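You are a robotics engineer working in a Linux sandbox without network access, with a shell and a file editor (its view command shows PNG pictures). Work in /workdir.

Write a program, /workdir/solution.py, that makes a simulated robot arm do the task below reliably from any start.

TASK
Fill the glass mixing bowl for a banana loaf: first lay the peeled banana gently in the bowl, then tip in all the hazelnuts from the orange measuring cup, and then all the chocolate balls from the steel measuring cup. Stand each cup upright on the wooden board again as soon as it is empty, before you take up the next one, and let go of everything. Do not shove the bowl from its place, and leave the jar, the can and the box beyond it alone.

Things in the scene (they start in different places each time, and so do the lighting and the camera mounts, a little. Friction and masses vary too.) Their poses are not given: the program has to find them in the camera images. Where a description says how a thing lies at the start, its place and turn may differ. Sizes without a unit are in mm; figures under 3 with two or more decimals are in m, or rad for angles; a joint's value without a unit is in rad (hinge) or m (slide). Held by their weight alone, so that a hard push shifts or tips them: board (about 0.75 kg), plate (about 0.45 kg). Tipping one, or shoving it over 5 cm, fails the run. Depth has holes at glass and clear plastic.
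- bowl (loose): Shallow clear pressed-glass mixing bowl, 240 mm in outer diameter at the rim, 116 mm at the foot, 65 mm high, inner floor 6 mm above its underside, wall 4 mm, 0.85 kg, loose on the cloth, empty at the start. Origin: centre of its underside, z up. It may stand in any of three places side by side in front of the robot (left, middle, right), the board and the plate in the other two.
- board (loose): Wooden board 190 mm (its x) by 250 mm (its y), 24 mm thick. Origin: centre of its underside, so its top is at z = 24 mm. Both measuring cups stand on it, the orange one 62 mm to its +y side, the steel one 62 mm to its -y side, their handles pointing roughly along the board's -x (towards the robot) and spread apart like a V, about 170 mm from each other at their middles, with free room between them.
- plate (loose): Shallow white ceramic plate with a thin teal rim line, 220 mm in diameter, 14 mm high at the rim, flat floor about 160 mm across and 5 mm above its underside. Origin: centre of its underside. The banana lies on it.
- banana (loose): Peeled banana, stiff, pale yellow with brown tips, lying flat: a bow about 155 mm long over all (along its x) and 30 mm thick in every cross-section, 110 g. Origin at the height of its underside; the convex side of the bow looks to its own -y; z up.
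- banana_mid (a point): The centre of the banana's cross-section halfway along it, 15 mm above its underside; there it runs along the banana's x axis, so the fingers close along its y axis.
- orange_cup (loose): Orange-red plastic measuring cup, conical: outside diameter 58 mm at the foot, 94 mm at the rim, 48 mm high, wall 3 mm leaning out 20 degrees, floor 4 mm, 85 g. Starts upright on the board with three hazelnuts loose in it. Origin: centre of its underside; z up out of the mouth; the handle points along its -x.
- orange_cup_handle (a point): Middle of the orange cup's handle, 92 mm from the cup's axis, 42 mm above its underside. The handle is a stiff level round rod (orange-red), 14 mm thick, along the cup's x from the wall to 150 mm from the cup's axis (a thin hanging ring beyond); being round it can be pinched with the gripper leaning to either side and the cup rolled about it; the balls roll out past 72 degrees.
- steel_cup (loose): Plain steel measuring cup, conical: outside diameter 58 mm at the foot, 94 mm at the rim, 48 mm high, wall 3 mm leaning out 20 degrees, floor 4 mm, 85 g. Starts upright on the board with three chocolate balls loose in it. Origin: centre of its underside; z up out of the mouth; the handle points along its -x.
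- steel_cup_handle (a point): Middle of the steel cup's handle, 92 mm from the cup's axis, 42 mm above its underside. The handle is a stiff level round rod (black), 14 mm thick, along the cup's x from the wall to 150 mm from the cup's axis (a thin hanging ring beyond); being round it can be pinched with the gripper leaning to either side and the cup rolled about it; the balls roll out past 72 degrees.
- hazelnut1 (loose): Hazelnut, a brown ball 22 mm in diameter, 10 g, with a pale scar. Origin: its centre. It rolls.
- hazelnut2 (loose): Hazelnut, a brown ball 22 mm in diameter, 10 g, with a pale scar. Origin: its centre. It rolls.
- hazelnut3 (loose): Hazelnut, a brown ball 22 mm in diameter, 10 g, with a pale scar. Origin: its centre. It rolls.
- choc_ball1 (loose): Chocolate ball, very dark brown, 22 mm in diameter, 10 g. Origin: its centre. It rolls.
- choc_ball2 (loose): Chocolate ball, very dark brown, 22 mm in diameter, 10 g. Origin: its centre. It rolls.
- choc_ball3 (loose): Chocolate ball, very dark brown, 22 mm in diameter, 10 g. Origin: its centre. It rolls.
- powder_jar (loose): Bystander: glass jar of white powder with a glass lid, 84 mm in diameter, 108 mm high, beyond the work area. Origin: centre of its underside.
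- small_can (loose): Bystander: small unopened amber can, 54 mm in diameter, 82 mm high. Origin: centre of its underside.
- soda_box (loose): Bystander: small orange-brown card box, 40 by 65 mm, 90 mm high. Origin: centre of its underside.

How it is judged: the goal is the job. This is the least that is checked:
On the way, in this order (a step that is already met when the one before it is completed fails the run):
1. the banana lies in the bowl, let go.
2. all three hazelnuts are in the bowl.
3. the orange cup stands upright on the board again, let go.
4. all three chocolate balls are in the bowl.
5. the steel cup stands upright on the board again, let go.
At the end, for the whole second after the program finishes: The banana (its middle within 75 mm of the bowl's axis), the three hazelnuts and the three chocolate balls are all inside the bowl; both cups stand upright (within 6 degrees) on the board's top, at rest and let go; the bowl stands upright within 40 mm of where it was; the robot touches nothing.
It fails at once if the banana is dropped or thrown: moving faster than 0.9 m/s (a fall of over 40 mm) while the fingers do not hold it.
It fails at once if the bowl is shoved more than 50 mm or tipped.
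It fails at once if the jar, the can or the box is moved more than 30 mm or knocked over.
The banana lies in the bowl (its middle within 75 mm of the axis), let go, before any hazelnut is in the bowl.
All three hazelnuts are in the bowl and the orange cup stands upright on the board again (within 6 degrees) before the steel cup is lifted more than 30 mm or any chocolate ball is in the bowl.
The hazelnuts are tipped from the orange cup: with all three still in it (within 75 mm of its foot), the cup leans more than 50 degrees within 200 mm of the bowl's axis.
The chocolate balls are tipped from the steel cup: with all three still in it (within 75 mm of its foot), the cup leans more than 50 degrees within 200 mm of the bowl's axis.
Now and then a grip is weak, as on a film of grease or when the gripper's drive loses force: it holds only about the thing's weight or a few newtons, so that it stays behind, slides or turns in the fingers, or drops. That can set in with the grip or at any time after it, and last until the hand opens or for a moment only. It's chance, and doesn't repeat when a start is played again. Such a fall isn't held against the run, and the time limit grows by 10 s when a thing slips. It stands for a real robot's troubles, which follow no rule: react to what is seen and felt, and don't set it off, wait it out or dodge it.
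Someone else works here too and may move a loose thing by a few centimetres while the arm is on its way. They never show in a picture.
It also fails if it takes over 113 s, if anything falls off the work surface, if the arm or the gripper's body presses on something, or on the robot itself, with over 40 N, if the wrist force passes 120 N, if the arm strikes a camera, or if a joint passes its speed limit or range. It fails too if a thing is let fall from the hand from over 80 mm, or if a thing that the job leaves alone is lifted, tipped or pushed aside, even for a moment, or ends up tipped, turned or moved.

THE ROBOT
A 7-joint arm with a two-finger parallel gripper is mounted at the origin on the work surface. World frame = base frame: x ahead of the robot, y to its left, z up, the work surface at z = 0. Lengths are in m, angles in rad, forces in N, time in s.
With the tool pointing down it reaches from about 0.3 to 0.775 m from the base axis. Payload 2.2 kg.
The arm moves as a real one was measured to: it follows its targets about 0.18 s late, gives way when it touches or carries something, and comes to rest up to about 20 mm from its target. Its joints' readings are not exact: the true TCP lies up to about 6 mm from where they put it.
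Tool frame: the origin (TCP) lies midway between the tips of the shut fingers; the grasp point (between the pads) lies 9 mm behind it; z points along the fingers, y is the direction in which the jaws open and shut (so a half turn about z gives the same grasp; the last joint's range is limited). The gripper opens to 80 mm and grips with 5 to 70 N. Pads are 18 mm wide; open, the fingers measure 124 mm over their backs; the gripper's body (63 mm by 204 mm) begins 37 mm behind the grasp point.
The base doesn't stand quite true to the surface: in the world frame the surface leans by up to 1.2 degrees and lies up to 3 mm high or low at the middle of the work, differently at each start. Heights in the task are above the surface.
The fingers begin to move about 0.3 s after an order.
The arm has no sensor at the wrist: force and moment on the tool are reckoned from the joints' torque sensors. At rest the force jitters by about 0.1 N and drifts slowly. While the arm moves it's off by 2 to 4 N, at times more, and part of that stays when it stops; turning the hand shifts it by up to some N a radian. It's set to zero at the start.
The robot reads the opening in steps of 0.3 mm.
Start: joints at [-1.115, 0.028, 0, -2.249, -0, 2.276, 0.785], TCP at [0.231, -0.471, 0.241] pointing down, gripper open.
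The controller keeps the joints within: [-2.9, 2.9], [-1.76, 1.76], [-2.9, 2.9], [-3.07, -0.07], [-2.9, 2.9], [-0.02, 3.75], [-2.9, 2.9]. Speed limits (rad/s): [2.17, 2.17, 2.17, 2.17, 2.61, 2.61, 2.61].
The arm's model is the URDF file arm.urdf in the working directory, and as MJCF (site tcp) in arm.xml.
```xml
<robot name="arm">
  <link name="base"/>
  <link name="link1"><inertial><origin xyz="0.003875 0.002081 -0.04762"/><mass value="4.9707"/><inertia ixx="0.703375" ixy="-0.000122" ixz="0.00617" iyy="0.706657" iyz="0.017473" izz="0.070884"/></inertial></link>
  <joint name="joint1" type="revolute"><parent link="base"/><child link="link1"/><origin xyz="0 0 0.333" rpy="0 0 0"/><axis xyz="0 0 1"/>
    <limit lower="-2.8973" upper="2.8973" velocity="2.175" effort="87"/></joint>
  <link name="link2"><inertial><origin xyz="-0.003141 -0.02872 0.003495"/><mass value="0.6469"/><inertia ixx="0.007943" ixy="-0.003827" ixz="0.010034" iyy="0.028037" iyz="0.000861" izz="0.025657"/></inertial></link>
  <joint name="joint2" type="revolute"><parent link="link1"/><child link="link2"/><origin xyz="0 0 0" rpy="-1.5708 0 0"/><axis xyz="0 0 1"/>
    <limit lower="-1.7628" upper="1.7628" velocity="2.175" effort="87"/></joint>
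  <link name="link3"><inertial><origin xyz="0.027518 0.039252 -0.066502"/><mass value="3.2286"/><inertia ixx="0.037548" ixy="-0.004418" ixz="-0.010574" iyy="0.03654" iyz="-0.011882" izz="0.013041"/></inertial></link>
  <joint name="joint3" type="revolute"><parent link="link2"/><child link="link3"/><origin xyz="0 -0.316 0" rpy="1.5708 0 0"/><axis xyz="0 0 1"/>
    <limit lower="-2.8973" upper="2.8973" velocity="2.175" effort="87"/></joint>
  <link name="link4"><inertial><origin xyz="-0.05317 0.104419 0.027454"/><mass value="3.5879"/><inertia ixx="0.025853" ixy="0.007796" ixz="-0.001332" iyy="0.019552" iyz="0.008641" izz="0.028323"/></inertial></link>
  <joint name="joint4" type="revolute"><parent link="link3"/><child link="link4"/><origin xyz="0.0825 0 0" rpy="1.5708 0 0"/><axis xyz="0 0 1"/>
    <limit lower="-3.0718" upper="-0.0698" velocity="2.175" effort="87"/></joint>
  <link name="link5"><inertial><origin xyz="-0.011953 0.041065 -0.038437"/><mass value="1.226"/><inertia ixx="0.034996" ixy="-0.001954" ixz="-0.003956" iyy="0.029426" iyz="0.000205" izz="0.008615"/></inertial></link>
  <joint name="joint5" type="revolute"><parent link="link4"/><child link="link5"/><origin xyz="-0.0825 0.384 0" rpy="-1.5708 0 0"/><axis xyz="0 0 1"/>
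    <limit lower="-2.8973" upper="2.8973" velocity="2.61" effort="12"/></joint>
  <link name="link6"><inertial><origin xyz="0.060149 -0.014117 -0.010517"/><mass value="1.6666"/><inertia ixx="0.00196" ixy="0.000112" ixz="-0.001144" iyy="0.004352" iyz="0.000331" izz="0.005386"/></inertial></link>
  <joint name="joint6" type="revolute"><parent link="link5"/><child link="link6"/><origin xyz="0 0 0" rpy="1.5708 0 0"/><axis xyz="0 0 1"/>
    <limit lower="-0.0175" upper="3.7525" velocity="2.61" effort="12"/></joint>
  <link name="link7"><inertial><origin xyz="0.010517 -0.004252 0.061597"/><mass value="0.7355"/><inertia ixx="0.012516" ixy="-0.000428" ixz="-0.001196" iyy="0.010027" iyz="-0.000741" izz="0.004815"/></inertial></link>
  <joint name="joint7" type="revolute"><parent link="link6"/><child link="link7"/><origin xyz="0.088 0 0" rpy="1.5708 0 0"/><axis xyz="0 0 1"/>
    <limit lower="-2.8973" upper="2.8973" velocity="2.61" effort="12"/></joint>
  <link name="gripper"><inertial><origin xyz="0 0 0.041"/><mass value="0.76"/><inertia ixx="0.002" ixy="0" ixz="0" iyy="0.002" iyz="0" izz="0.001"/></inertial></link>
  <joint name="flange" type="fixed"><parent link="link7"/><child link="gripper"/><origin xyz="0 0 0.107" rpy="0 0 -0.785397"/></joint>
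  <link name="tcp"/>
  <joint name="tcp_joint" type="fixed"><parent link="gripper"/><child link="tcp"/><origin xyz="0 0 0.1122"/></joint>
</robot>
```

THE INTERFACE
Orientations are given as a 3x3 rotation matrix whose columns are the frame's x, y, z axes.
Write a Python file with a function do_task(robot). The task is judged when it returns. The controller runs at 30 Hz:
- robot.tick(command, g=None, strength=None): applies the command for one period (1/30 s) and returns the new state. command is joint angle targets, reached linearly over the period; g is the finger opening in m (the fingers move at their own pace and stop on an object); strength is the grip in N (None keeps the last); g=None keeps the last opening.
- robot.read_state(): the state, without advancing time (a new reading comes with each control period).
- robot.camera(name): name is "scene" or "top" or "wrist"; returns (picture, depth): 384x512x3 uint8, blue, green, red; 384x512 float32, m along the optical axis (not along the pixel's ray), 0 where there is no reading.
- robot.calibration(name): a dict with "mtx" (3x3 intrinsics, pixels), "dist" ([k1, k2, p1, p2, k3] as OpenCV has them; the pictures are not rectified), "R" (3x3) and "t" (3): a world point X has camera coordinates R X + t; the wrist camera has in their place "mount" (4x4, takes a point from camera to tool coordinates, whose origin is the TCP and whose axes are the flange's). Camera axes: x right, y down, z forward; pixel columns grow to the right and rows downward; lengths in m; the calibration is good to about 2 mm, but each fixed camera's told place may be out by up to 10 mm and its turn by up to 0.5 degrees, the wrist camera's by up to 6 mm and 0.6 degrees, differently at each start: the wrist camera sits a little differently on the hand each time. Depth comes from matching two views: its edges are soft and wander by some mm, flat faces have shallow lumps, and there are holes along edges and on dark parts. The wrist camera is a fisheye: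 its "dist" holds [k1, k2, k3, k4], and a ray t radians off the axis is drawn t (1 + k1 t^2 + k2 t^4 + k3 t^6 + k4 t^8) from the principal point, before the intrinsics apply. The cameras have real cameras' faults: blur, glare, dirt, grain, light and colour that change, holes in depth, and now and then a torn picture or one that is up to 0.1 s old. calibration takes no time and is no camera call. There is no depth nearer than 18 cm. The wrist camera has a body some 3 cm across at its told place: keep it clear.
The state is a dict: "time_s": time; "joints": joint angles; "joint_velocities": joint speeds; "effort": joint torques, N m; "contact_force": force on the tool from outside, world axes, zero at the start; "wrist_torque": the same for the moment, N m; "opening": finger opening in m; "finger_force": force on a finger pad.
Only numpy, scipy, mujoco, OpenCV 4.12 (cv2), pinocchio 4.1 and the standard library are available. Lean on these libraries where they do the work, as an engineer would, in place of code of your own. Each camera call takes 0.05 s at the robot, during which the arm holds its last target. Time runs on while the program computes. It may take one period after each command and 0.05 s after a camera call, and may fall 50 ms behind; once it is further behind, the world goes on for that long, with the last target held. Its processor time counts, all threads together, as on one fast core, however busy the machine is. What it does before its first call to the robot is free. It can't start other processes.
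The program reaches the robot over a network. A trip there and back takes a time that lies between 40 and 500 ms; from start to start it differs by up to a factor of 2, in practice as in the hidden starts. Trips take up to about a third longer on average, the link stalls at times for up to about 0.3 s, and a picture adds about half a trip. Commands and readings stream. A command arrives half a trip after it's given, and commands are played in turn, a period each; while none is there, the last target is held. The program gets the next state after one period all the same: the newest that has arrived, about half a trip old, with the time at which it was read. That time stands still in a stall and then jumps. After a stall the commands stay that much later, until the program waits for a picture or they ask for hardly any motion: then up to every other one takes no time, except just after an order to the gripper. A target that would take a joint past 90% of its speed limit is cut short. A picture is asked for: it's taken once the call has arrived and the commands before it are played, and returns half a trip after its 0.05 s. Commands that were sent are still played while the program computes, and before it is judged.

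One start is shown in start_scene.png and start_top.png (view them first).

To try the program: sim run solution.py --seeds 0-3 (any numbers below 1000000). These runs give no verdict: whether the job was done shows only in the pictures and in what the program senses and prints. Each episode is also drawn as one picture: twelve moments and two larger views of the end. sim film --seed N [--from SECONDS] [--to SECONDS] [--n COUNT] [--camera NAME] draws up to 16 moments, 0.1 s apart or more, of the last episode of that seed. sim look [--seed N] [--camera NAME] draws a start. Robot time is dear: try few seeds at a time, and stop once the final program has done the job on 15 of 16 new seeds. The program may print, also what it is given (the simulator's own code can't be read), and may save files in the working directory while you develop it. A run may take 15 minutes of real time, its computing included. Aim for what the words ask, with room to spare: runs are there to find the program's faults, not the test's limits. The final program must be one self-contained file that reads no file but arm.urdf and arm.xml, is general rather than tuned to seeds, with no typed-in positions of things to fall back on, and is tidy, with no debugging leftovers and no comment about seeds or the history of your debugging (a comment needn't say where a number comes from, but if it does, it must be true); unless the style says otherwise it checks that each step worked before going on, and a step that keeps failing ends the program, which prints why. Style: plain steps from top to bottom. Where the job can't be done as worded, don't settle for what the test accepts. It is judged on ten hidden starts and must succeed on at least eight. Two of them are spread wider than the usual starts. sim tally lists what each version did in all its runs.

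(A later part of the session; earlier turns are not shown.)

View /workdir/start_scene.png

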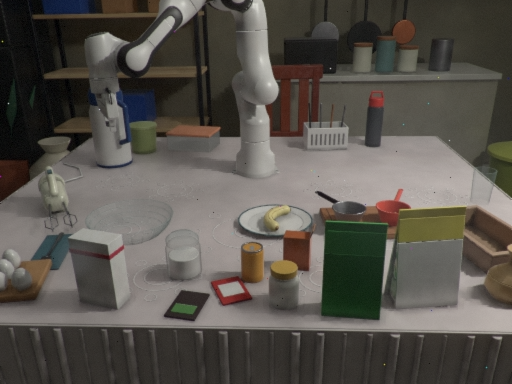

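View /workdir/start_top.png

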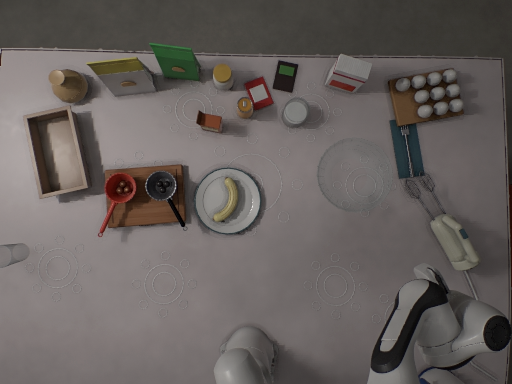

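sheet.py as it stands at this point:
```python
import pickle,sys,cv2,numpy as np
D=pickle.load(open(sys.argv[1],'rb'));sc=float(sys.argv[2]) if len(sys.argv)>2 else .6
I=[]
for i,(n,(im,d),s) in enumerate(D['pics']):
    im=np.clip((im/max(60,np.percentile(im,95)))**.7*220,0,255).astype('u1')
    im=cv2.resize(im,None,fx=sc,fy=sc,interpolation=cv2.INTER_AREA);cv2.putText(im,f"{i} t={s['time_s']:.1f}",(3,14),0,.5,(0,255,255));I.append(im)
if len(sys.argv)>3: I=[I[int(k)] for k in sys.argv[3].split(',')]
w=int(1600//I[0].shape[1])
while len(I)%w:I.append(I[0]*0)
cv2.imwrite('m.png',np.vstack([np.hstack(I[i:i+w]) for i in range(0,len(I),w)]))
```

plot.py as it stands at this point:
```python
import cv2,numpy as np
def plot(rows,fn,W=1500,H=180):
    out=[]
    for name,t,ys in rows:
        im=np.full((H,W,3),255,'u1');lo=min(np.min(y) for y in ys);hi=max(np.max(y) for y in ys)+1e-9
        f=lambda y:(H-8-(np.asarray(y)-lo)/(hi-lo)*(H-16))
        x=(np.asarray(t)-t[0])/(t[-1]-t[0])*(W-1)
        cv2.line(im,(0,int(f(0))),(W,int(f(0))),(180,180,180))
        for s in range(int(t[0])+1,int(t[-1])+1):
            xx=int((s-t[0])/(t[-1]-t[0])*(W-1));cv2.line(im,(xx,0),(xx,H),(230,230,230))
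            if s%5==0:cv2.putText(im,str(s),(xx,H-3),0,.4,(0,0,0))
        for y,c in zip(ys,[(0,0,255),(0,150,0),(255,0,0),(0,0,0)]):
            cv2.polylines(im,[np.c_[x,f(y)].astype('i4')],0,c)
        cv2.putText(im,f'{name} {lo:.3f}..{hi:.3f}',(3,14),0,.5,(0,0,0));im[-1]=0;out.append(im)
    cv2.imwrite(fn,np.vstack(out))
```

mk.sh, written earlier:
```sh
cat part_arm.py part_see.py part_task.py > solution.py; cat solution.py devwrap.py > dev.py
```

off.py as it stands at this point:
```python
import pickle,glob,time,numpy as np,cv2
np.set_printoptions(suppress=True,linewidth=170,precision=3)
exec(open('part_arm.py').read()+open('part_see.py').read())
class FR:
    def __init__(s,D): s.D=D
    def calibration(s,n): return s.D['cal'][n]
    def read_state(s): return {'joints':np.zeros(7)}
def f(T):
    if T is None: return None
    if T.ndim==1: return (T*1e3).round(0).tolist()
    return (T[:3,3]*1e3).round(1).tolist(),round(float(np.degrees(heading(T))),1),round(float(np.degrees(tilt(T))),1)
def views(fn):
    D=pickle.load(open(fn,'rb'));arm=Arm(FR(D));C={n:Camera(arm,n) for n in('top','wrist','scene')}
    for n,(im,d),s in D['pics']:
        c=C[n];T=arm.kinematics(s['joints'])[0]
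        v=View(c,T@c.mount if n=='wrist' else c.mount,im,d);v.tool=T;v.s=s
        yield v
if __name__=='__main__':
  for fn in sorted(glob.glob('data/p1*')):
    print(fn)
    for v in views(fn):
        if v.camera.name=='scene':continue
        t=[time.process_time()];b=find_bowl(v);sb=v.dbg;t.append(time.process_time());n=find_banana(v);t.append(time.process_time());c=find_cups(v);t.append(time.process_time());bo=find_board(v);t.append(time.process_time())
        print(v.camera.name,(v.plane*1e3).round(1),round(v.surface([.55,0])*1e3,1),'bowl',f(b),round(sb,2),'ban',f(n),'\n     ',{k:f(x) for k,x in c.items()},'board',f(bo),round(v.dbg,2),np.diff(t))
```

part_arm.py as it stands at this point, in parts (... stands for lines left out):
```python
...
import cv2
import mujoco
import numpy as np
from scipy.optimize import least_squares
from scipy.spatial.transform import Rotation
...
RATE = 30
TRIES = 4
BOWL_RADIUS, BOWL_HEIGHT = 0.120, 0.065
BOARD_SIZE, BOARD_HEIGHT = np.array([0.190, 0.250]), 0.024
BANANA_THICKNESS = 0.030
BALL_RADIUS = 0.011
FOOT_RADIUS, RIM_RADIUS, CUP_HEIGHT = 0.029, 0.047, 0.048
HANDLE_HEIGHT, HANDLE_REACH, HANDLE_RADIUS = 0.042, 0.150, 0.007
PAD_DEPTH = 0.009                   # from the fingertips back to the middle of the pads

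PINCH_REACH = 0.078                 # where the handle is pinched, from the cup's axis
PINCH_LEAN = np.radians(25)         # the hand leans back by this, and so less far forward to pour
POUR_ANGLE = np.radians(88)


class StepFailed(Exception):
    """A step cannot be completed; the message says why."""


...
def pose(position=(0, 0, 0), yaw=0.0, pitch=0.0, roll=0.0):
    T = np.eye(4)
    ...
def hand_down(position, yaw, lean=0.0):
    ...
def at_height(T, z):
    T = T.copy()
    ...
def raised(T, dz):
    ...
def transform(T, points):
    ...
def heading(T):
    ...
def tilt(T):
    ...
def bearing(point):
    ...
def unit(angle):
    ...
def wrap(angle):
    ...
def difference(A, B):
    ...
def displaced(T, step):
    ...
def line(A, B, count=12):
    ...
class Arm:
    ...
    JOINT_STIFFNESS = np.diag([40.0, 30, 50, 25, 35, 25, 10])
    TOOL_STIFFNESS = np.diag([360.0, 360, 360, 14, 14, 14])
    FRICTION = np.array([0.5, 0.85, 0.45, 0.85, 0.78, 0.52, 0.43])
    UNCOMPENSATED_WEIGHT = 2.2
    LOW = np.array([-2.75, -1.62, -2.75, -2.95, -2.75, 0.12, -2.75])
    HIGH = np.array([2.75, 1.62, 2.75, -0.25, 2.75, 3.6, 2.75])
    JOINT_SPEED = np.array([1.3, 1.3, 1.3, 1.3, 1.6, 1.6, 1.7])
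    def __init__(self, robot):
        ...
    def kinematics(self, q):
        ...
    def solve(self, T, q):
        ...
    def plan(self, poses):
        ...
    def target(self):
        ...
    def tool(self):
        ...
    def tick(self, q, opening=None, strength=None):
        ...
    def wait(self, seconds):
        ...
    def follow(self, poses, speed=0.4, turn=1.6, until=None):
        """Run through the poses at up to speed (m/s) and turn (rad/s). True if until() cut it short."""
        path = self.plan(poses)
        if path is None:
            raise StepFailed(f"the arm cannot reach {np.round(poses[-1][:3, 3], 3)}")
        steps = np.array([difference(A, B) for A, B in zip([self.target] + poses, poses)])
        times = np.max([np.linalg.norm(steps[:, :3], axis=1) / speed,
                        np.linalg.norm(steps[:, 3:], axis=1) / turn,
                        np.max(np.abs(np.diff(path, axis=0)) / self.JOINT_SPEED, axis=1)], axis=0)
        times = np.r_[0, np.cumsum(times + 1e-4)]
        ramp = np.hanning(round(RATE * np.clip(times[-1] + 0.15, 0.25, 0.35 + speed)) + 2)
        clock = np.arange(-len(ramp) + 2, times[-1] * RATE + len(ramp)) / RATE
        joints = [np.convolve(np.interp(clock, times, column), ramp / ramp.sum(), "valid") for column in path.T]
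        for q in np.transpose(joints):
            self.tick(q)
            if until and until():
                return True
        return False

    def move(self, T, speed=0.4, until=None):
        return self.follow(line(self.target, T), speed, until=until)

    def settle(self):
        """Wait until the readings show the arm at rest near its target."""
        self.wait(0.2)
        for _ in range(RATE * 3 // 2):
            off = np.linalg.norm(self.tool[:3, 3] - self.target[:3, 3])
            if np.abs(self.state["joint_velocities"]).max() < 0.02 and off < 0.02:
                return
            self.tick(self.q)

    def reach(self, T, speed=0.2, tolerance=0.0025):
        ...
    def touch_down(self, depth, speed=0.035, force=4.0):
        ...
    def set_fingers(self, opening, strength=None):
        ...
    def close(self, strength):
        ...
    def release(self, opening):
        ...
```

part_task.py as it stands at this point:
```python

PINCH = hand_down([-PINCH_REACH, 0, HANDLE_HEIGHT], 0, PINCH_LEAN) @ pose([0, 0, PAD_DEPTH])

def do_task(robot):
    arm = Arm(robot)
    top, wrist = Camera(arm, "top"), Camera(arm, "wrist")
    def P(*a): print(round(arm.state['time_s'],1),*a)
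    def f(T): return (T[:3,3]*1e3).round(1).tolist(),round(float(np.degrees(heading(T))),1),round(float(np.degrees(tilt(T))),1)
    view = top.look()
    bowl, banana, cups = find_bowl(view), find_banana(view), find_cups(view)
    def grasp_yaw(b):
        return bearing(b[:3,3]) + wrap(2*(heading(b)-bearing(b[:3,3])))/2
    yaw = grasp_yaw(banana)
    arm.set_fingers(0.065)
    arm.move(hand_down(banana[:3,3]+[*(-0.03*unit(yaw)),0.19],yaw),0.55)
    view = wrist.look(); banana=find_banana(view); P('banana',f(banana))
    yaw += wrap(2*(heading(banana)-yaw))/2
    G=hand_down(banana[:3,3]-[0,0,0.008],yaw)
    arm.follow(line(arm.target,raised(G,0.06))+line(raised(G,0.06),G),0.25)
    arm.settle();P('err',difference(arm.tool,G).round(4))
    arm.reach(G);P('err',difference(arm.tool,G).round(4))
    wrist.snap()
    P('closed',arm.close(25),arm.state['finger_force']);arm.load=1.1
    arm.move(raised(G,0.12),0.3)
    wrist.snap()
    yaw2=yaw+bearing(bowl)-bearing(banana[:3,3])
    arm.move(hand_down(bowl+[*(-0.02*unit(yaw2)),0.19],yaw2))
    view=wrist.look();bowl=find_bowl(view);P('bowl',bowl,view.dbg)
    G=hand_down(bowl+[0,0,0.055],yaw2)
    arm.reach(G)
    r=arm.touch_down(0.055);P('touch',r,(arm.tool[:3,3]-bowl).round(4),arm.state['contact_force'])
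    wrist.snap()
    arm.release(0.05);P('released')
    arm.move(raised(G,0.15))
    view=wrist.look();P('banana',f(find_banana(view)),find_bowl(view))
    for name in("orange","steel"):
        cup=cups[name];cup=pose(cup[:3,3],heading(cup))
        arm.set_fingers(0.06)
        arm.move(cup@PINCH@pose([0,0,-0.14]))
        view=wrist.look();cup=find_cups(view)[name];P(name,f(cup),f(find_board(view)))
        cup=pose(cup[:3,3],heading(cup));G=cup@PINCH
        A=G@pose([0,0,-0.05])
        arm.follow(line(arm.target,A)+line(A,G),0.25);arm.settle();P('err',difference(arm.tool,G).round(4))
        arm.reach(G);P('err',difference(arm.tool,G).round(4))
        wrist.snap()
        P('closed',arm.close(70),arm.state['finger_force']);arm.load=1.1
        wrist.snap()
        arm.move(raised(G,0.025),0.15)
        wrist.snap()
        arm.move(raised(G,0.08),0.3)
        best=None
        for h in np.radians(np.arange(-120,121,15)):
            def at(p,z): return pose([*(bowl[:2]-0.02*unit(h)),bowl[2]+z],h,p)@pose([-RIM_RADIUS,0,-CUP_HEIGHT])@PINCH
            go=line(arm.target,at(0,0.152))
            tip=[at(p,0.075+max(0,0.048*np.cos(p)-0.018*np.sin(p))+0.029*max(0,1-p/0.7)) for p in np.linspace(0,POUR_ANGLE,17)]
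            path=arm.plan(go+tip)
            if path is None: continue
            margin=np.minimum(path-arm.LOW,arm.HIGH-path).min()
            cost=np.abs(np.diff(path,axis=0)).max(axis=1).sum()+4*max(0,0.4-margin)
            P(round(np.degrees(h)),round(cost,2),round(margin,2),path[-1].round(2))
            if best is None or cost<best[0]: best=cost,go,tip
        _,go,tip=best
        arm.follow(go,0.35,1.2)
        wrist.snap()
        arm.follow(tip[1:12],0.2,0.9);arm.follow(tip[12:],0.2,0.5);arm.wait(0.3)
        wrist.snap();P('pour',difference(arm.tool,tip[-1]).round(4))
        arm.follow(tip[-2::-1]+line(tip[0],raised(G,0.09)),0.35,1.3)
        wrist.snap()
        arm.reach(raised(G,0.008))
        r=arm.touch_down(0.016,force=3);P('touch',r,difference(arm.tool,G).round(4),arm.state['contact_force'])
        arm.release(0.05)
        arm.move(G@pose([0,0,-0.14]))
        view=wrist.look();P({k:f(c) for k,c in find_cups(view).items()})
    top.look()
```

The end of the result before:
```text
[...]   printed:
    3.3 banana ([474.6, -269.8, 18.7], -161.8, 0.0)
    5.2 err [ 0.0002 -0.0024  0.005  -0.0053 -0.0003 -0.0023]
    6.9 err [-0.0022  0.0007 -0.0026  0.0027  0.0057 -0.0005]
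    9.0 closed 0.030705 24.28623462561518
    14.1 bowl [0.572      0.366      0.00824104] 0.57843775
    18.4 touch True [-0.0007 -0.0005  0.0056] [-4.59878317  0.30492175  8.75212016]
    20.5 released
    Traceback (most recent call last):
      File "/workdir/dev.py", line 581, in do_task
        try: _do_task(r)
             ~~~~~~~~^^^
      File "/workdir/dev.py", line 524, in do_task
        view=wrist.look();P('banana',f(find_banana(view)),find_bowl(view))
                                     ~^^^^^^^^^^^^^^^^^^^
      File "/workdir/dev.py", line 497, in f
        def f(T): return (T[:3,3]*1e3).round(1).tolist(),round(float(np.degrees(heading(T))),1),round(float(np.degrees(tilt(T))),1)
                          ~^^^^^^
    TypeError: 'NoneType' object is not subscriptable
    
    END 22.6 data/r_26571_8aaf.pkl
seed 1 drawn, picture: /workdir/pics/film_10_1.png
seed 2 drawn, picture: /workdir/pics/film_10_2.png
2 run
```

```bash
cd /workdir; python3 sheet.py data/r_26571_8aaf.pkl 0.78; cp m.png m0.png;  python3 sheet.py data/r_26566_3205.pkl 0.78; python3 -c "
import cv2,numpy as np
cv2.imwrite('m.png',np.vstack([cv2.imread('m0.png'),cv2.imread('m.png')]))"
```

View /workdir/m.png

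View /workdir/pics/film_10_2.png

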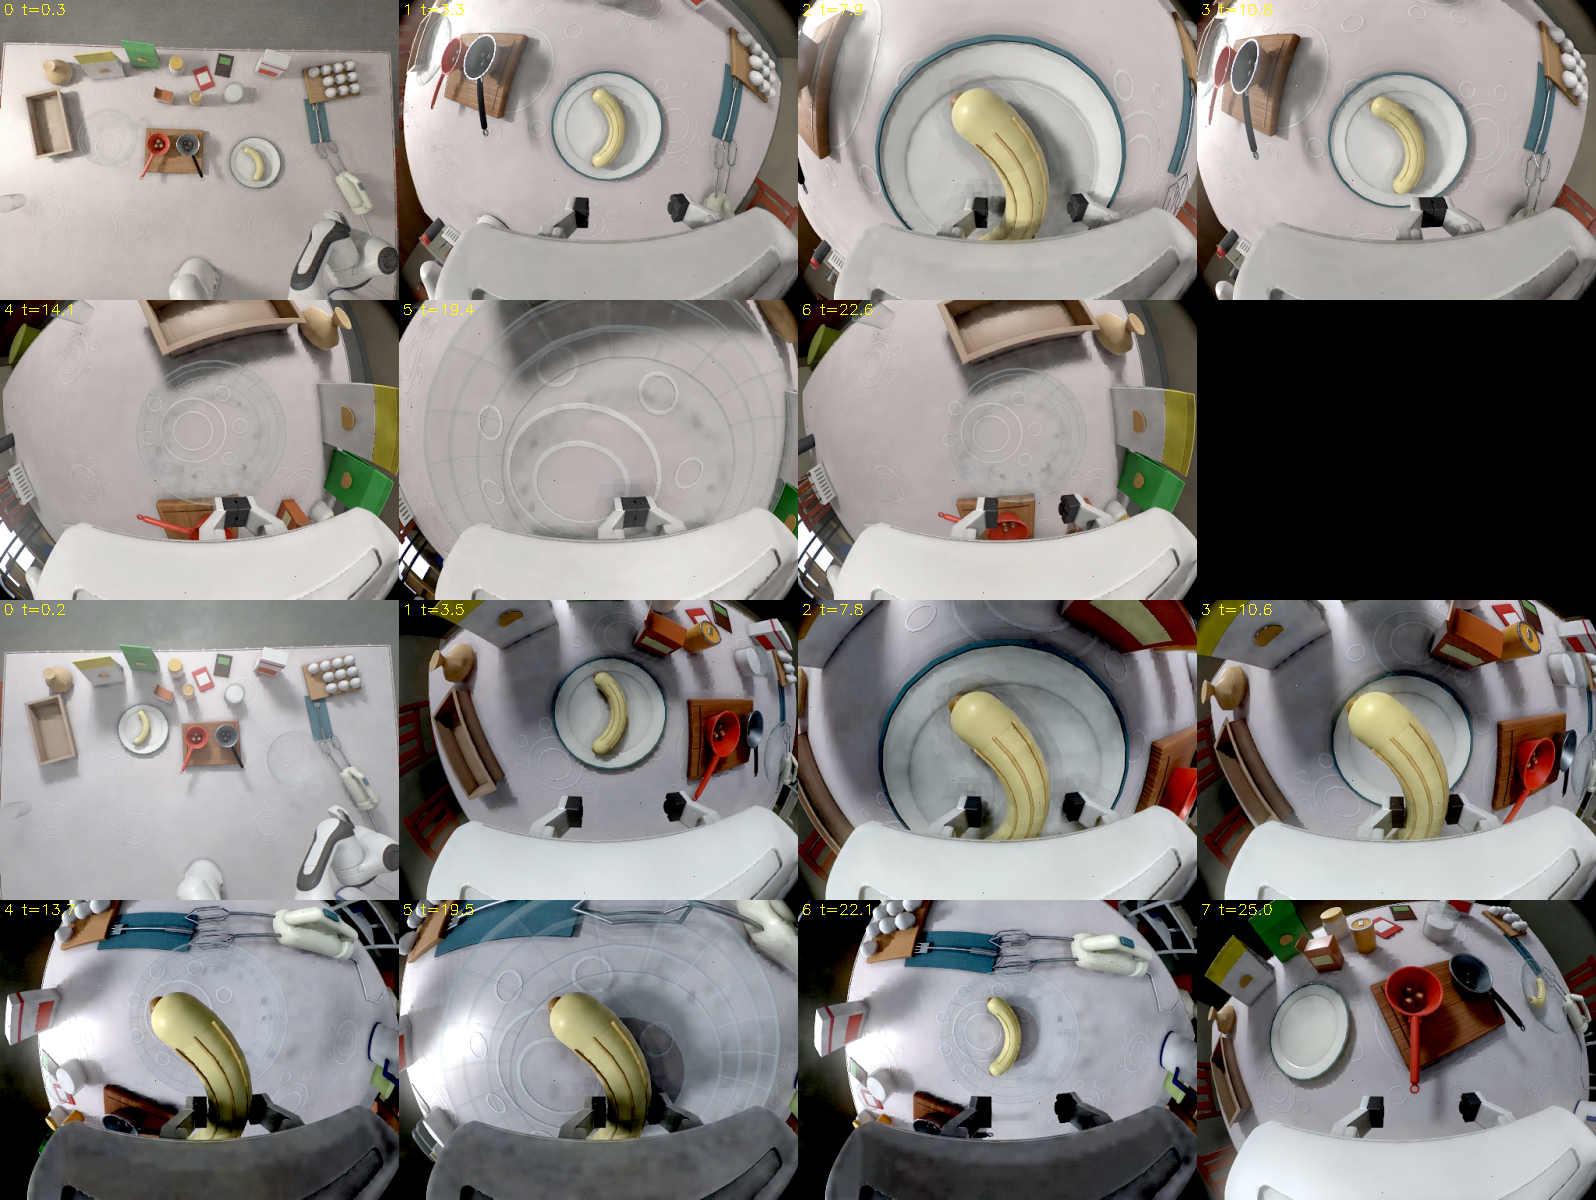

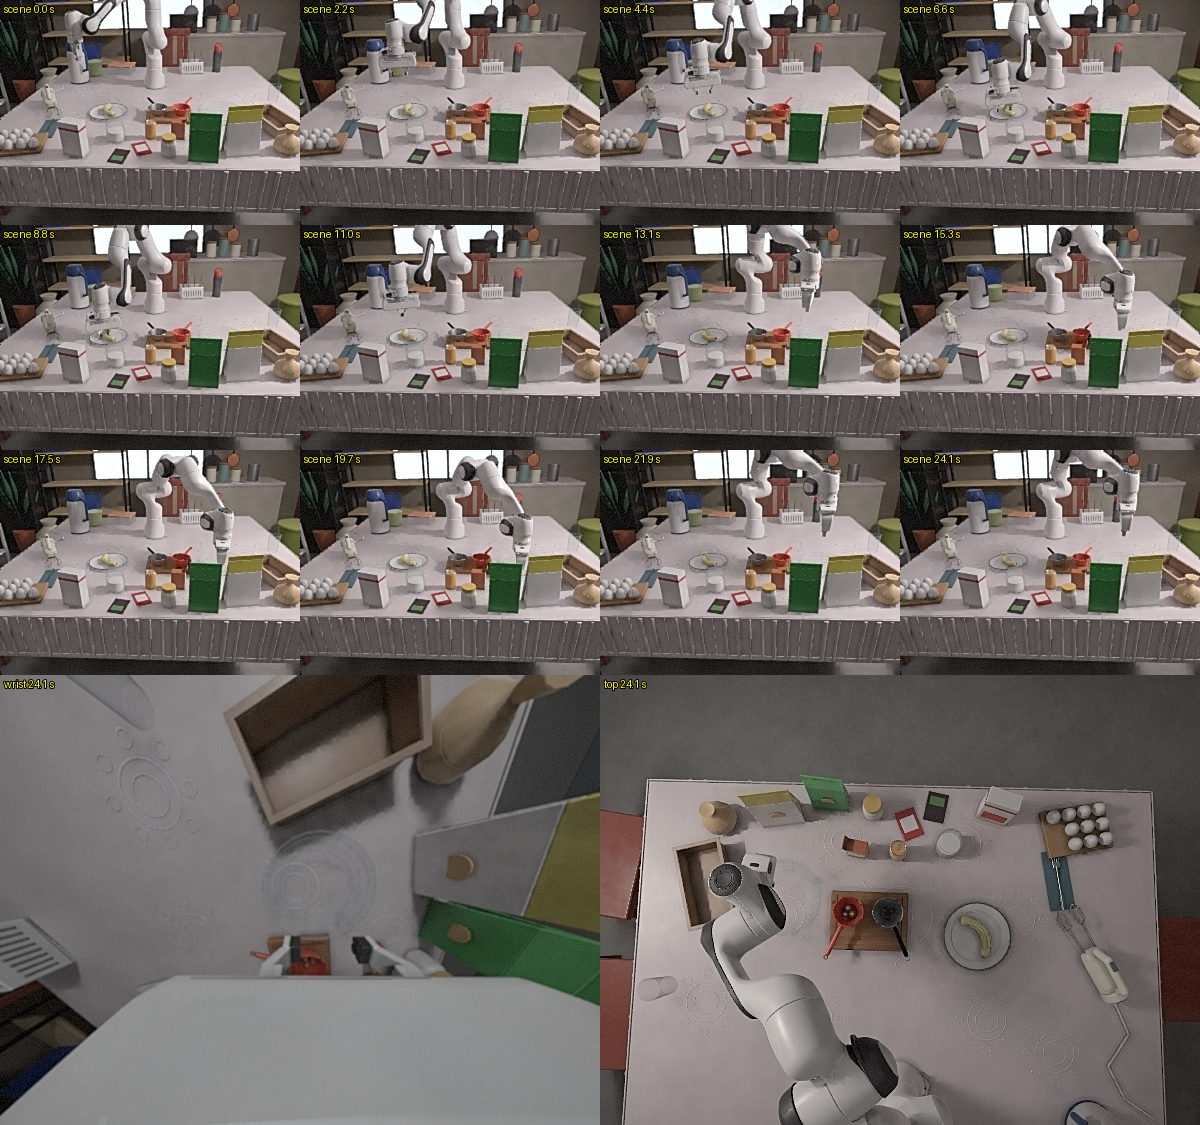

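```bash
cd /workdir; cat > v4.py <<'E'
from off import *
from plot import plot
import sys
D=pickle.load(open(sys.argv[1],'rb'));arm=Arm(FR(D))
L=D['log'];S=np.array([l[2]['joints'] for l in L]);R=np.array([l[3] for l in L]);k=np.arange(len(L))/30
P=np.array([arm.kinematics(q)[0][:3,3] for q in S]);PR=np.array([arm.kinematics(q)[0][:3,3] for q in R])
d=int(sys.argv[2]);sh=lambda a:np.r_[np.repeat(a[:1],d,0),a[:-d]]
t=np.array([l[2]['time_s'] for l in L])
plot([('z',t,[P[:,2],sh(PR)[:,2]]),('err',t,np.clip(P-sh(PR),-.012,.012).T),('qerr1-4',t,np.clip(S-sh(R),-.03,.03).T[:4]),('qerr5-7',t,np.clip(S-sh(R),-.03,.03).T[4:]),('F',t,np.array([l[2]['contact_force'] for l in L]).T),('T',t,np.array([l[2]['wrist_torque'] for l in L]).T),('open',t,[[l[2]['opening'] for l in L]]),('ff',t,[[l[2]['finger_force'] for l in L]])],'m.png')
E
python3 v4.py data/r_26571_8aaf.pkl 14
cat > v5.py <<'E'
from off import *
D=pickle.load(open('data/r_26571_8aaf.pkl','rb'));arm=Arm(FR(D));q0=D['log'][0][3]
for lean in(0,10):
  PINCH = hand_down([-PINCH_REACH, 0, HANDLE_HEIGHT], 0, np.radians(lean)) @ pose([0, 0, PAD_DEPTH])
  for bowl,cup in [((.66,.40),(.55,0)),((.66,-.40),(.55,.4)),((.42,.0),(.45,.3)),((.66,.0),(.65,-.4)),((.42,-.38),(.45,0)),((.42,.38),(.45,-.4)),((.55,0),(.55,.4))]:
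    for ch in(-35,35):
      bowl=np.array(bowl);arm.q=q0
      G=pose([*cup,.024],np.radians(ch))@PINCH
      p=arm.plan(line(arm.target,raised(G,.14))+line(raised(G,.14),G)+line(G,raised(G,.08)))
      if p is None: print('no grasp');continue
      arm.q=p[-1];out=[]
      for h in np.radians([-135,-120,-105,-90,-75,-60,60,75,90,105,120,135]):
            def at(p,z): return pose([*(bowl[:2]-0.02*unit(h)),z],h,p)@pose([-RIM_RADIUS,0,-CUP_HEIGHT])@PINCH
            go=line(arm.target,at(0,0.152))
            tip=[at(p,0.075+max(0,0.048*np.cos(p)-0.018*np.sin(p))+0.029*max(0,1-p/0.7)) for p in np.linspace(0,POUR_ANGLE,17)]
            path=arm.plan(go+tip)
            if path is None: continue
            margin=np.minimum(path-arm.LOW,arm.HIGH-path).min()
            out.append(f"{np.degrees(h):.0f}:{np.abs(np.diff(path,axis=0)).max(axis=1).sum():.1f}/{margin:.2f}")
      print(lean,bowl,cup,ch,p[24].round(1),*out)
E
python3 v5.py
```

View /workdir/m.png

```text
0 [0.66 0.4 ] (0.55, 0) -35 [-0.1  0.3  0.1 -2.4 -0.1  2.8  1.6] -60:2.9/0.18
0 [0.66 0.4 ] (0.55, 0) 35 [-0.2  0.3  0.1 -2.4 -0.1  2.8  0.2] -60:3.9/0.20
0 [ 0.66 -0.4 ] (0.55, 0.4) -35 [ 0.7  0.7  0.1 -1.8 -0.1  2.5  2.2] 60:4.7/0.28
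0 [ 0.66 -0.4 ] (0.55, 0.4) 35 [ 0.5  0.6  0.1 -2.  -0.1  2.6  0.9] 60:3.7/0.28
0 [0.42 0.  ] (0.45, 0.3) -35 [ 0.6  0.4  0.1 -2.3 -0.1  2.7  2.2] -90:2.5/0.07 -75:2.2/0.25 -60:2.2/0.13 60:4.4/0.09 75:4.9/0.17 90:5.3/0.25 105:5.7/0.33 120:6.2/0.30 135:6.7/0.19
0 [0.42 0.  ] (0.45, 0.3) 35 [ 0.4  0.3  0.1 -2.5 -0.1  2.8  0.8] -90:3.9/0.06 -75:3.5/0.25 -60:3.2/0.13 60:3.0/0.09 75:3.5/0.17 90:3.9/0.24 105:4.4/0.30 120:4.8/0.30 135:5.4/0.19
0 [0.66 0.  ] (0.65, -0.4) -35 [-0.6  0.8  0.1 -1.6 -0.1  2.4  0.9] -90:3.2/0.18 -75:2.9/0.42 -60:3.0/0.31 60:3.0/0.31 75:2.9/0.60 90:3.2/0.77 105:3.6/0.89 120:4.2/0.80 135:5.0/0.69
0 [0.66 0.  ] (0.65, -0.4) 35 [-0.7  0.9  0.1 -1.4 -0.1  2.3 -0.4] -90:4.5/0.20 -75:4.2/0.45 -60:4.3/0.31 60:2.4/0.31 75:1.9/0.60 90:1.9/0.77 105:2.2/0.83 120:2.8/0.80 135:3.7/0.69
0 [ 0.42 -0.38] (0.45, 0) -35 [-0.   0.2  0.1 -2.7 -0.1  2.9  1.6] -135:2.8/0.15 -120:2.4/0.19 -105:2.2/0.19 -90:2.2/0.19 -75:2.5/0.18 60:4.6/0.17 75:5.0/0.18 90:5.6/0.19 105:6.6/0.19
0 [ 0.42 -0.38] (0.45, 0) 35 [-0.2  0.2  0.1 -2.7 -0.1  2.9  0.1] -135:4.2/0.14 -120:3.9/0.19 -105:3.7/0.19 -90:3.5/0.19 -75:3.6/0.19 60:3.3/0.19 75:3.7/0.19 90:4.3/0.19 105:5.2/0.19
0 [0.42 0.38] (0.45, -0.4) -35 [-0.8  0.4  0.1 -2.3 -0.1  2.7  0.7] 75:3.3/0.17 90:2.9/0.24 105:2.8/0.31 120:3.0/0.36 135:3.3/0.39
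0 [0.42 0.38] (0.45, -0.4) 35 [-0.9  0.5  0.  -2.1 -0.   2.6 -0.7] 75:3.5/0.17 90:3.0/0.25 105:2.8/0.32 120:2.8/0.38 135:2.9/0.42
0 [0.55 0.  ] (0.55, 0.4) -35 [ 0.7  0.7  0.1 -1.8 -0.1  2.5  2.2] -90:2.1/0.20 -75:2.1/0.43 -60:2.3/0.53 60:4.4/0.48 75:4.6/0.57 90:5.0/0.58 105:5.4/0.58 120:5.8/0.58 135:6.4/0.57
0 [0.55 0.  ] (0.55, 0.4) 35 [ 0.5  0.6  0.1 -2.  -0.1  2.6  0.9] -90:3.4/0.19 -75:3.1/0.43 -60:2.9/0.53 60:3.1/0.48 75:3.3/0.57 90:3.7/0.65 105:4.1/0.72 120:4.5/0.68 135:5.1/0.57
10 [0.66 0.4 ] (0.55, 0) -35 [-0.   0.3  0.  -2.5 -0.6  2.9  2. ] -60:3.1/0.09 120:4.1/0.31
10 [0.66 0.4 ] (0.55, 0) 35 [-0.2  0.3  0.1 -2.5  0.3  3.  -0.3] -60:4.5/0.11 120:2.8/0.31
10 [ 0.66 -0.4 ] (0.55, 0.4) -35 [ 0.7  0.7  0.1 -1.8 -0.3  2.5  2.4] -120:2.7/0.16 60:5.3/0.38
10 [ 0.66 -0.4 ] (0.55, 0.4) 35 [ 0.5  0.5  0.1 -2.1 -0.2  2.8  0.9] -120:3.2/0.17 60:4.2/0.39
no grasp
no grasp
10 [0.66 0.  ] (0.65, -0.4) -35 [-0.6  0.7  0.1 -1.8 -0.1  2.7  0.9] -90:3.3/0.01 -75:3.2/0.22 -60:3.2/0.46 60:3.2/0.47 75:3.2/0.69 90:3.4/0.84 105:3.8/0.86 120:4.4/0.71 135:5.4/0.50
10 [0.66 0.  ] (0.65, -0.4) 35 [-0.8  0.9  0.1 -1.4  0.1  2.3 -0.6] -90:4.8/0.03 -75:4.6/0.25 -60:4.7/0.47 60:2.4/0.47 75:1.9/0.69 90:1.9/0.84 105:2.2/0.86 120:2.8/0.71 135:3.9/0.50
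10 [ 0.42 -0.38] (0.45, 0) -35 [-0.   0.2  0.  -2.7 -0.9  3.   2.3] -120:2.5/0.12 -105:2.4/0.12 -90:2.3/0.12 -75:2.6/0.11 -60:2.9/0.07 60:5.1/0.06 75:5.6/0.08 90:6.1/0.09 105:6.9/0.10
10 [ 0.42 -0.38] (0.45, 0) 35 [-0.1  0.2  0.1 -2.8  0.9  3.  -0.7] -120:4.6/0.12 -105:4.4/0.12 -90:4.3/0.12 -75:4.2/0.11 -60:4.1/0.09 60:3.3/0.12 75:3.7/0.12 90:4.3/0.12 105:5.1/0.12
10 [0.42 0.38] (0.45, -0.4) -35 [-0.8  0.4  0.1 -2.4  0.   3.   0.6] 60:3.8/0.02 75:3.5/0.09 90:3.2/0.17 105:3.2/0.23 120:3.3/0.28 135:3.5/0.32
10 [0.42 0.38] (0.45, -0.4) 35 [-0.9  0.5  0.1 -2.1  0.3  2.6 -0.9] 60:4.1/0.05 75:3.6/0.14 90:3.2/0.23 105:3.0/0.32 120:2.9/0.39 135:2.9/0.45
10 [0.55 0.  ] (0.55, 0.4) -35 [ 0.7  0.7  0.1 -1.8 -0.3  2.5  2.4] -75:2.2/0.17 -60:2.4/0.35 60:5.1/0.38 75:5.2/0.38 90:5.4/0.38 105:5.7/0.38 120:6.2/0.38 135:6.7/0.38
10 [0.55 0.  ] (0.55, 0.4) 35 [ 0.5  0.5  0.1 -2.1 -0.2  2.8  0.9] -75:3.4/0.16 -60:3.3/0.38 60:3.6/0.42 75:3.8/0.50 90:4.0/0.58 105:4.3/0.64 120:4.7/0.67 135:5.3/0.57
```

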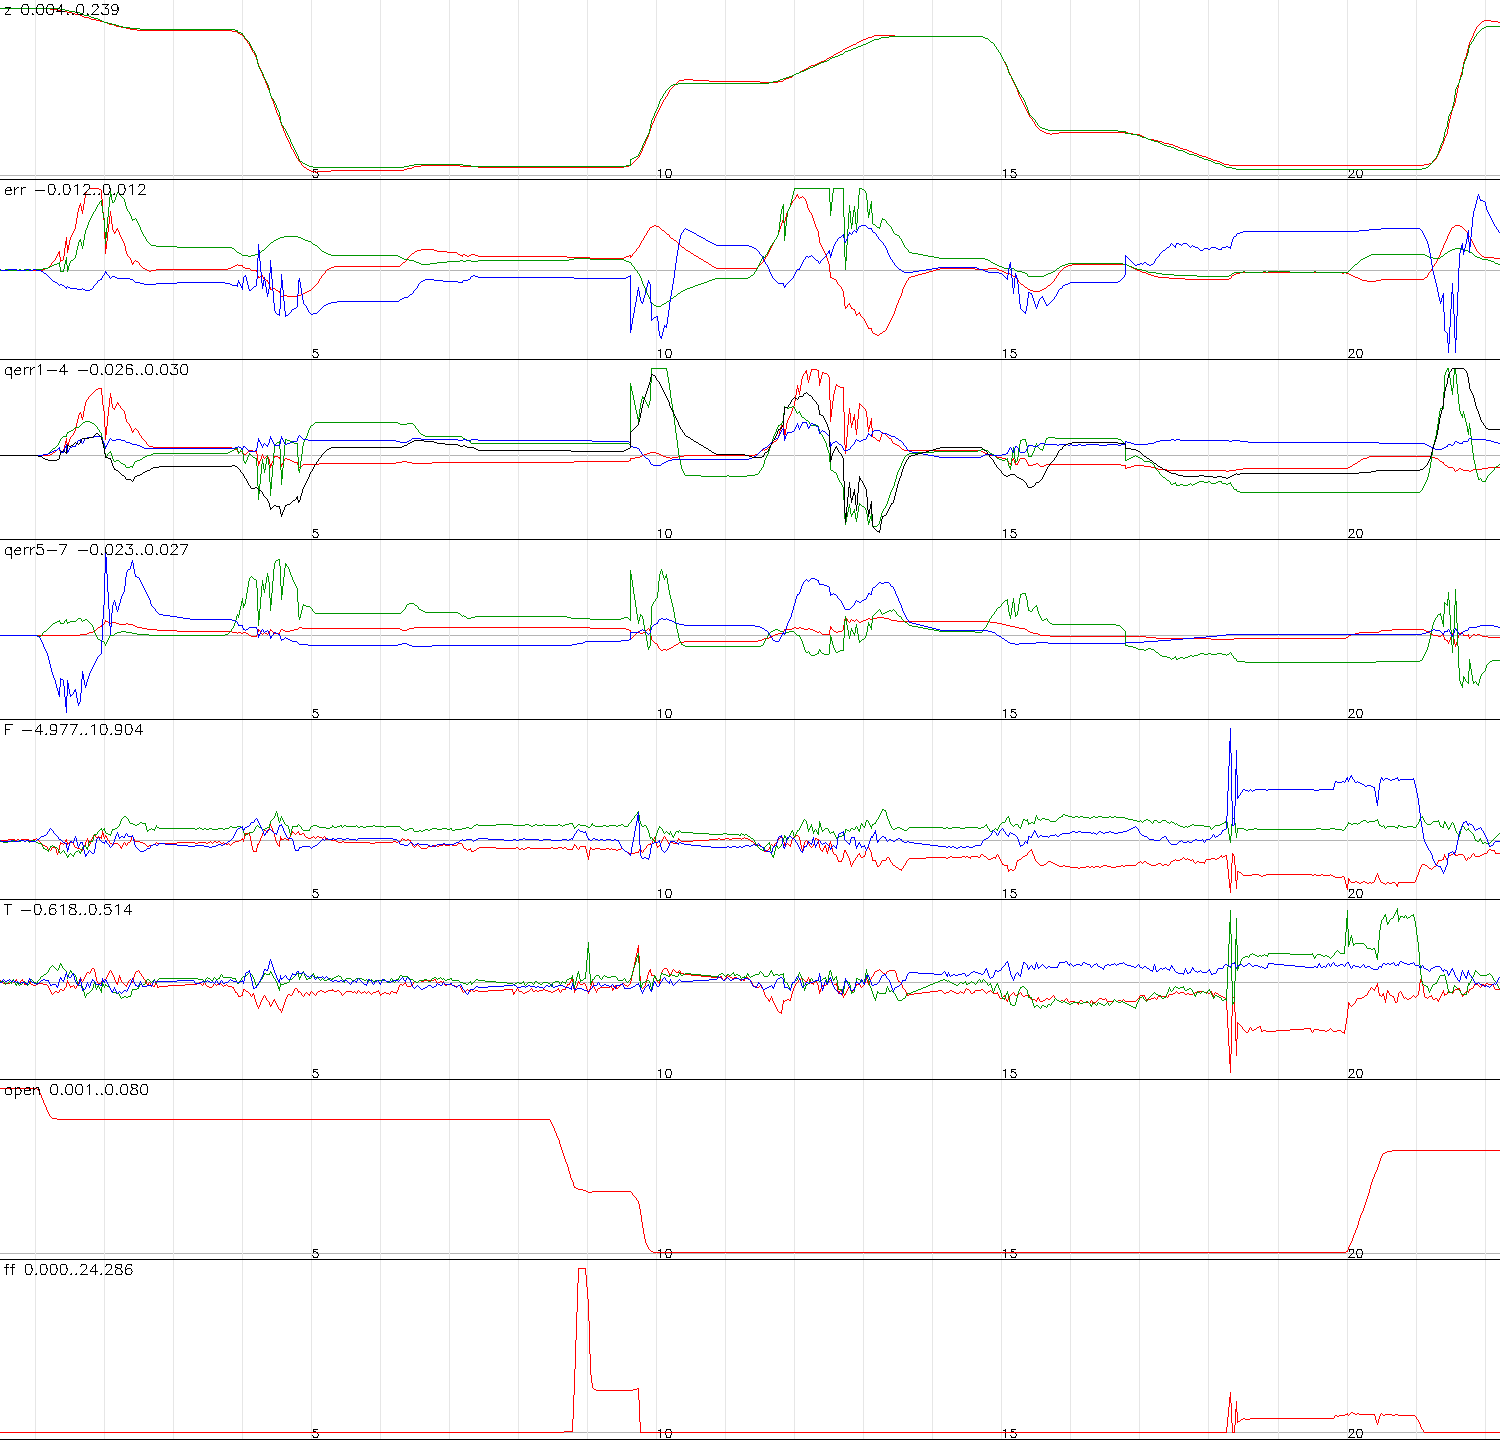

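```bash
cd /workdir; python3 - <<'E'
s=open('part_arm.py').read()
s=s.replace("np.radians(25)","np.radians(0)").replace("np.radians(88)","np.radians(86)")
s=s.replace("0.35 + speed)","0.35 + np.max(speed))")
s=s.replace('''    def settle(self):''','''    def descend(self, T):
        """Come down on T from above, slowly at the last. False if something is in the way."""
        free = self.state["contact_force"][2]
        blocked = lambda: self.state["contact_force"][2] - free > 8
        above, close = raised(T, 0.06), raised(T, 0.018)
        path = line(self.target, above, 6) + [close, T]
        if self.follow(path, np.array([0.3] * 6 + [0.18, 0.05]), until=blocked):
            return False
        self.settle()
        return not blocked()

    def settle(self):''')
open('part_arm.py','w').write(s)
s=open('part_task.py').read()
s=s.replace("arm.follow(line(arm.target,raised(G,0.06))+line(raised(G,0.06),G),0.25)","arm.descend(G)").replace("arm.follow(line(arm.target,A)+line(A,G),0.25)","arm.descend(G)")
s=s.replace("    arm.reach(G);P('err',difference(arm.tool,G).round(4))\n    wrist","    wrist").replace("        arm.reach(G);P('err',difference(arm.tool,G).round(4))\n","")
s=s.replace("cup@PINCH@pose([0,0,-0.14])","cup@PINCH@pose([-0.02,0,-0.14])").replace("G@pose([0,0,-0.14])","G@pose([-0.02,0,-0.14])")
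s=s.replace("np.arange(-120,121,15)","[-120,-105,-90,-75,-60,60,75,90,105,120]").replace("            P(round(np.degrees(h))","            #")
s=s.replace("P('banana',f(find_banana(view)),find_bowl(view))","P('banana',find_banana(view) is not None,find_bowl(view))")
open('part_task.py','w').write(s)
E
sh mk.sh; sim run dev.py --seeds 1-3
```

```text
seed 1: ran (75.88 s, 0.43 s of it while the program computed)
  peaks (forces smoothed over 0.04 s; joint_speed as a share of its limit): {'wrist_N': 8.11, 'joint_speed': 0.65}
  printed:
    3.5 banana ([624.0, 234.1, 23.2], 169.3, 0.0)
    5.7 err [ 0.0016  0.0009  0.002   0.002  -0.0054  0.0017]
    7.5 closed 0.031239 23.874884897377342
    12.4 bowl [ 0.479      -0.396       0.00568486] 0.4866047
    17.6 touch True [-0.0025  0.001   0.0168] [-2.54621131  1.68643003  6.54699461]
    19.0 released
    20.9 banana True [ 0.479      -0.396       0.00553739]
    23.7 orange ([577.0, 15.2, 28.8], -24.9, 0.9) ([551.0, -48.0, 28.3], 0.0, 0.0)
    25.7 err [ 0.002  -0.0013  0.002  -0.0019 -0.0067 -0.0026]
    27.6 closed 0.012816 69.99122276902199
    37.3 pour [ 0.0004 -0.0009  0.0024 -0.0023 -0.0014 -0.0004]
    45.0 touch False [ 0.0024  0.0008  0.0029  0.0024 -0.0017  0.001 ] [1.30865269 1.9448333  2.28584183]
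    47.6 {'orange': ([578.2, 13.5, 28.8], -25.2, 0.3), 'steel': ([579.1, -111.5, 29.3], 24.3, 0.5)}
    50.0 steel ([578.0, -114.6, 27.7], 24.1, 0.6) ([551.0, -54.0, 26.2], 0.0, 0.0)
    52.1 err [ 0.0019 -0.0001  0.0018  0.0013 -0.0057  0.0027]
    54.0 closed 0.012816 69.95972827076912
    63.6 pour [ 0.     -0.0022  0.0035  0.002  -0.002   0.0012]
    71.4 touch False [ 0.0023 -0.0005  0.0027  0.0002 -0.0011  0.0006] [0.38699161 5.13475312 1.91423521]
    74.0 {'steel': ([577.8, -112.9, 27.3], 23.6, 0.7), 'orange': ([576.6, 9.3, 25.8], -25.5, 0.9)}
    END 74.4 data/r_26732_3205.pkl
seed 2: ran (78.93 s, 0.49 s of it while the program computed)
  peaks (forces smoothed over 0.04 s; joint_speed as a share of its limit): {'wrist_N': 7.94, 'joint_speed': 0.65}
  printed:
    3.2 banana ([474.4, -269.5, 18.5], -161.6, 0.0)
    5.4 err [ 0.001  -0.0028  0.0018 -0.0059 -0.0025 -0.0024]
    7.4 closed 0.031506 24.014799774158746
    12.6 bowl [0.572      0.366      0.00837942] 0.39160973
    17.7 touch True [-0.     -0.0011  0.0168] [-2.18853379  0.63676551  3.94342461]
    19.4 released
    21.4 banana True [0.572      0.366      0.00836136]
    24.2 orange ([538.8, 163.7, 31.3], -26.4, 1.7) ([511.9, 105.0, 29.2], -2.0, 0.0)
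    26.4 err [ 0.0013  0.0014  0.0027  0.006  -0.0053  0.0025]
    28.5 closed 0.012816 68.61222937703133
    38.6 pour [ 0.0002  0.0013  0.0036  0.0006 -0.0064  0.0001]
    46.5 touch False [ 0.0017 -0.0001  0.0007 -0.0039  0.001  -0.0022] [ 1.05315715  0.94815815 -0.61529167]
    49.3 {'orange': ([537.7, 162.8, 30.9], -24.0, 1.5), 'steel': ([536.7, 41.2, 31.0], 22.8, 2.2)}
    51.7 steel ([541.3, 36.3, 28.2], 22.8, 1.6) ([515.1, 96.0, 26.5], -2.0, 0.0)
    53.8 err [ 0.0016  0.0004  0.002   0.0025 -0.0052  0.0025]
    55.9 closed 0.012816 69.0449246764183
    66.1 pour [ 0.0006 -0.0004  0.003  -0.0013  0.0042 -0.0014]
    74.2 touch True [ 0.0026 -0.0005  0.0031 -0.0013 -0.0008 -0.0011] [-1.03346251  2.3915491   4.44009074]
    77.0 {'steel': ([542.9, 33.8, 28.0], 24.1, 1.6), 'orange': ([543.0, 157.1, 27.8], -24.1, 1.9)}
    END 77.5 data/r_26735_8aaf.pkl
seed 3: ran (76.75 s, 0.41 s of it while the program computed)
  peaks (forces smoothed over 0.04 s; joint_speed as a share of its limit): {'wrist_N': 12.1, 'joint_speed': 0.65}
  printed:
    3.7 banana ([503.9, 384.9, 23.1], 64.7, 0.0)
    5.9 err [ 0.002  -0.0003  0.002  -0.0004 -0.006  -0.0013]
    7.7 closed 0.031506 23.95805826759897
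    12.1 bowl [ 4.82000000e-01  3.30000000e-02 -3.85499773e-04] 0.50325054
    17.2 touch True [-0.0028 -0.0019  0.0166] [-4.90170753 -1.42496859  8.53732908]
    18.8 released
    20.8 banana True [ 4.82000000e-01  3.30000000e-02 -1.66468155e-04]
    23.1 orange ([489.3, -267.3, 23.5], -27.2, 1.5) ([461.0, -327.0, 22.0], -2.0, 0.0)
    25.2 err [ 0.0021 -0.0007  0.0019 -0.0002 -0.0061  0.0024]
    27.2 closed 0.012816 69.19937565922737
    37.4 pour [ 0.0005 -0.0003  0.0033  0.0037 -0.0002  0.0021]
    45.6 touch True [ 0.0022 -0.0017  0.0027 -0.0012 -0.0007 -0.001 ] [-2.11170477  1.08317919  1.10663669]
    48.3 {'orange': ([489.0, -268.7, 23.6], -26.1, 2.0), 'steel': ([490.6, -391.6, 23.3], 29.7, 1.5)}
    50.7 steel ([493.0, -391.5, 21.9], 29.7, 0.9) ([464.0, -330.0, 20.4], -2.0, 0.0)
    52.8 err [ 0.0004 -0.0031  0.0018 -0.0047 -0.0037 -0.0037]
    54.7 closed 0.012816 69.96705651283264
    64.4 pour [ 0.0007 -0.0001  0.0039  0.0021 -0.0004  0.0032]
    72.2 touch True [ 0.0015 -0.002   0.0024 -0.0046 -0.0004 -0.0011] [-2.24380194 -0.63368095  2.4949562 ]
    74.9 {'steel': ([492.3, -392.4, 21.8], 29.3, 1.1), 'orange': ([491.5, -268.9, 21.6], -26.4, 1.9)}
    END 75.2 data/r_26732_cd6c.pkl
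seed 1 drawn, picture: /workdir/pics/film_13_1.png
seed 2 drawn, picture: /workdir/pics/film_13_2.png
seed 3 drawn, picture: /workdir/pics/film_13_3.png
3 run
```

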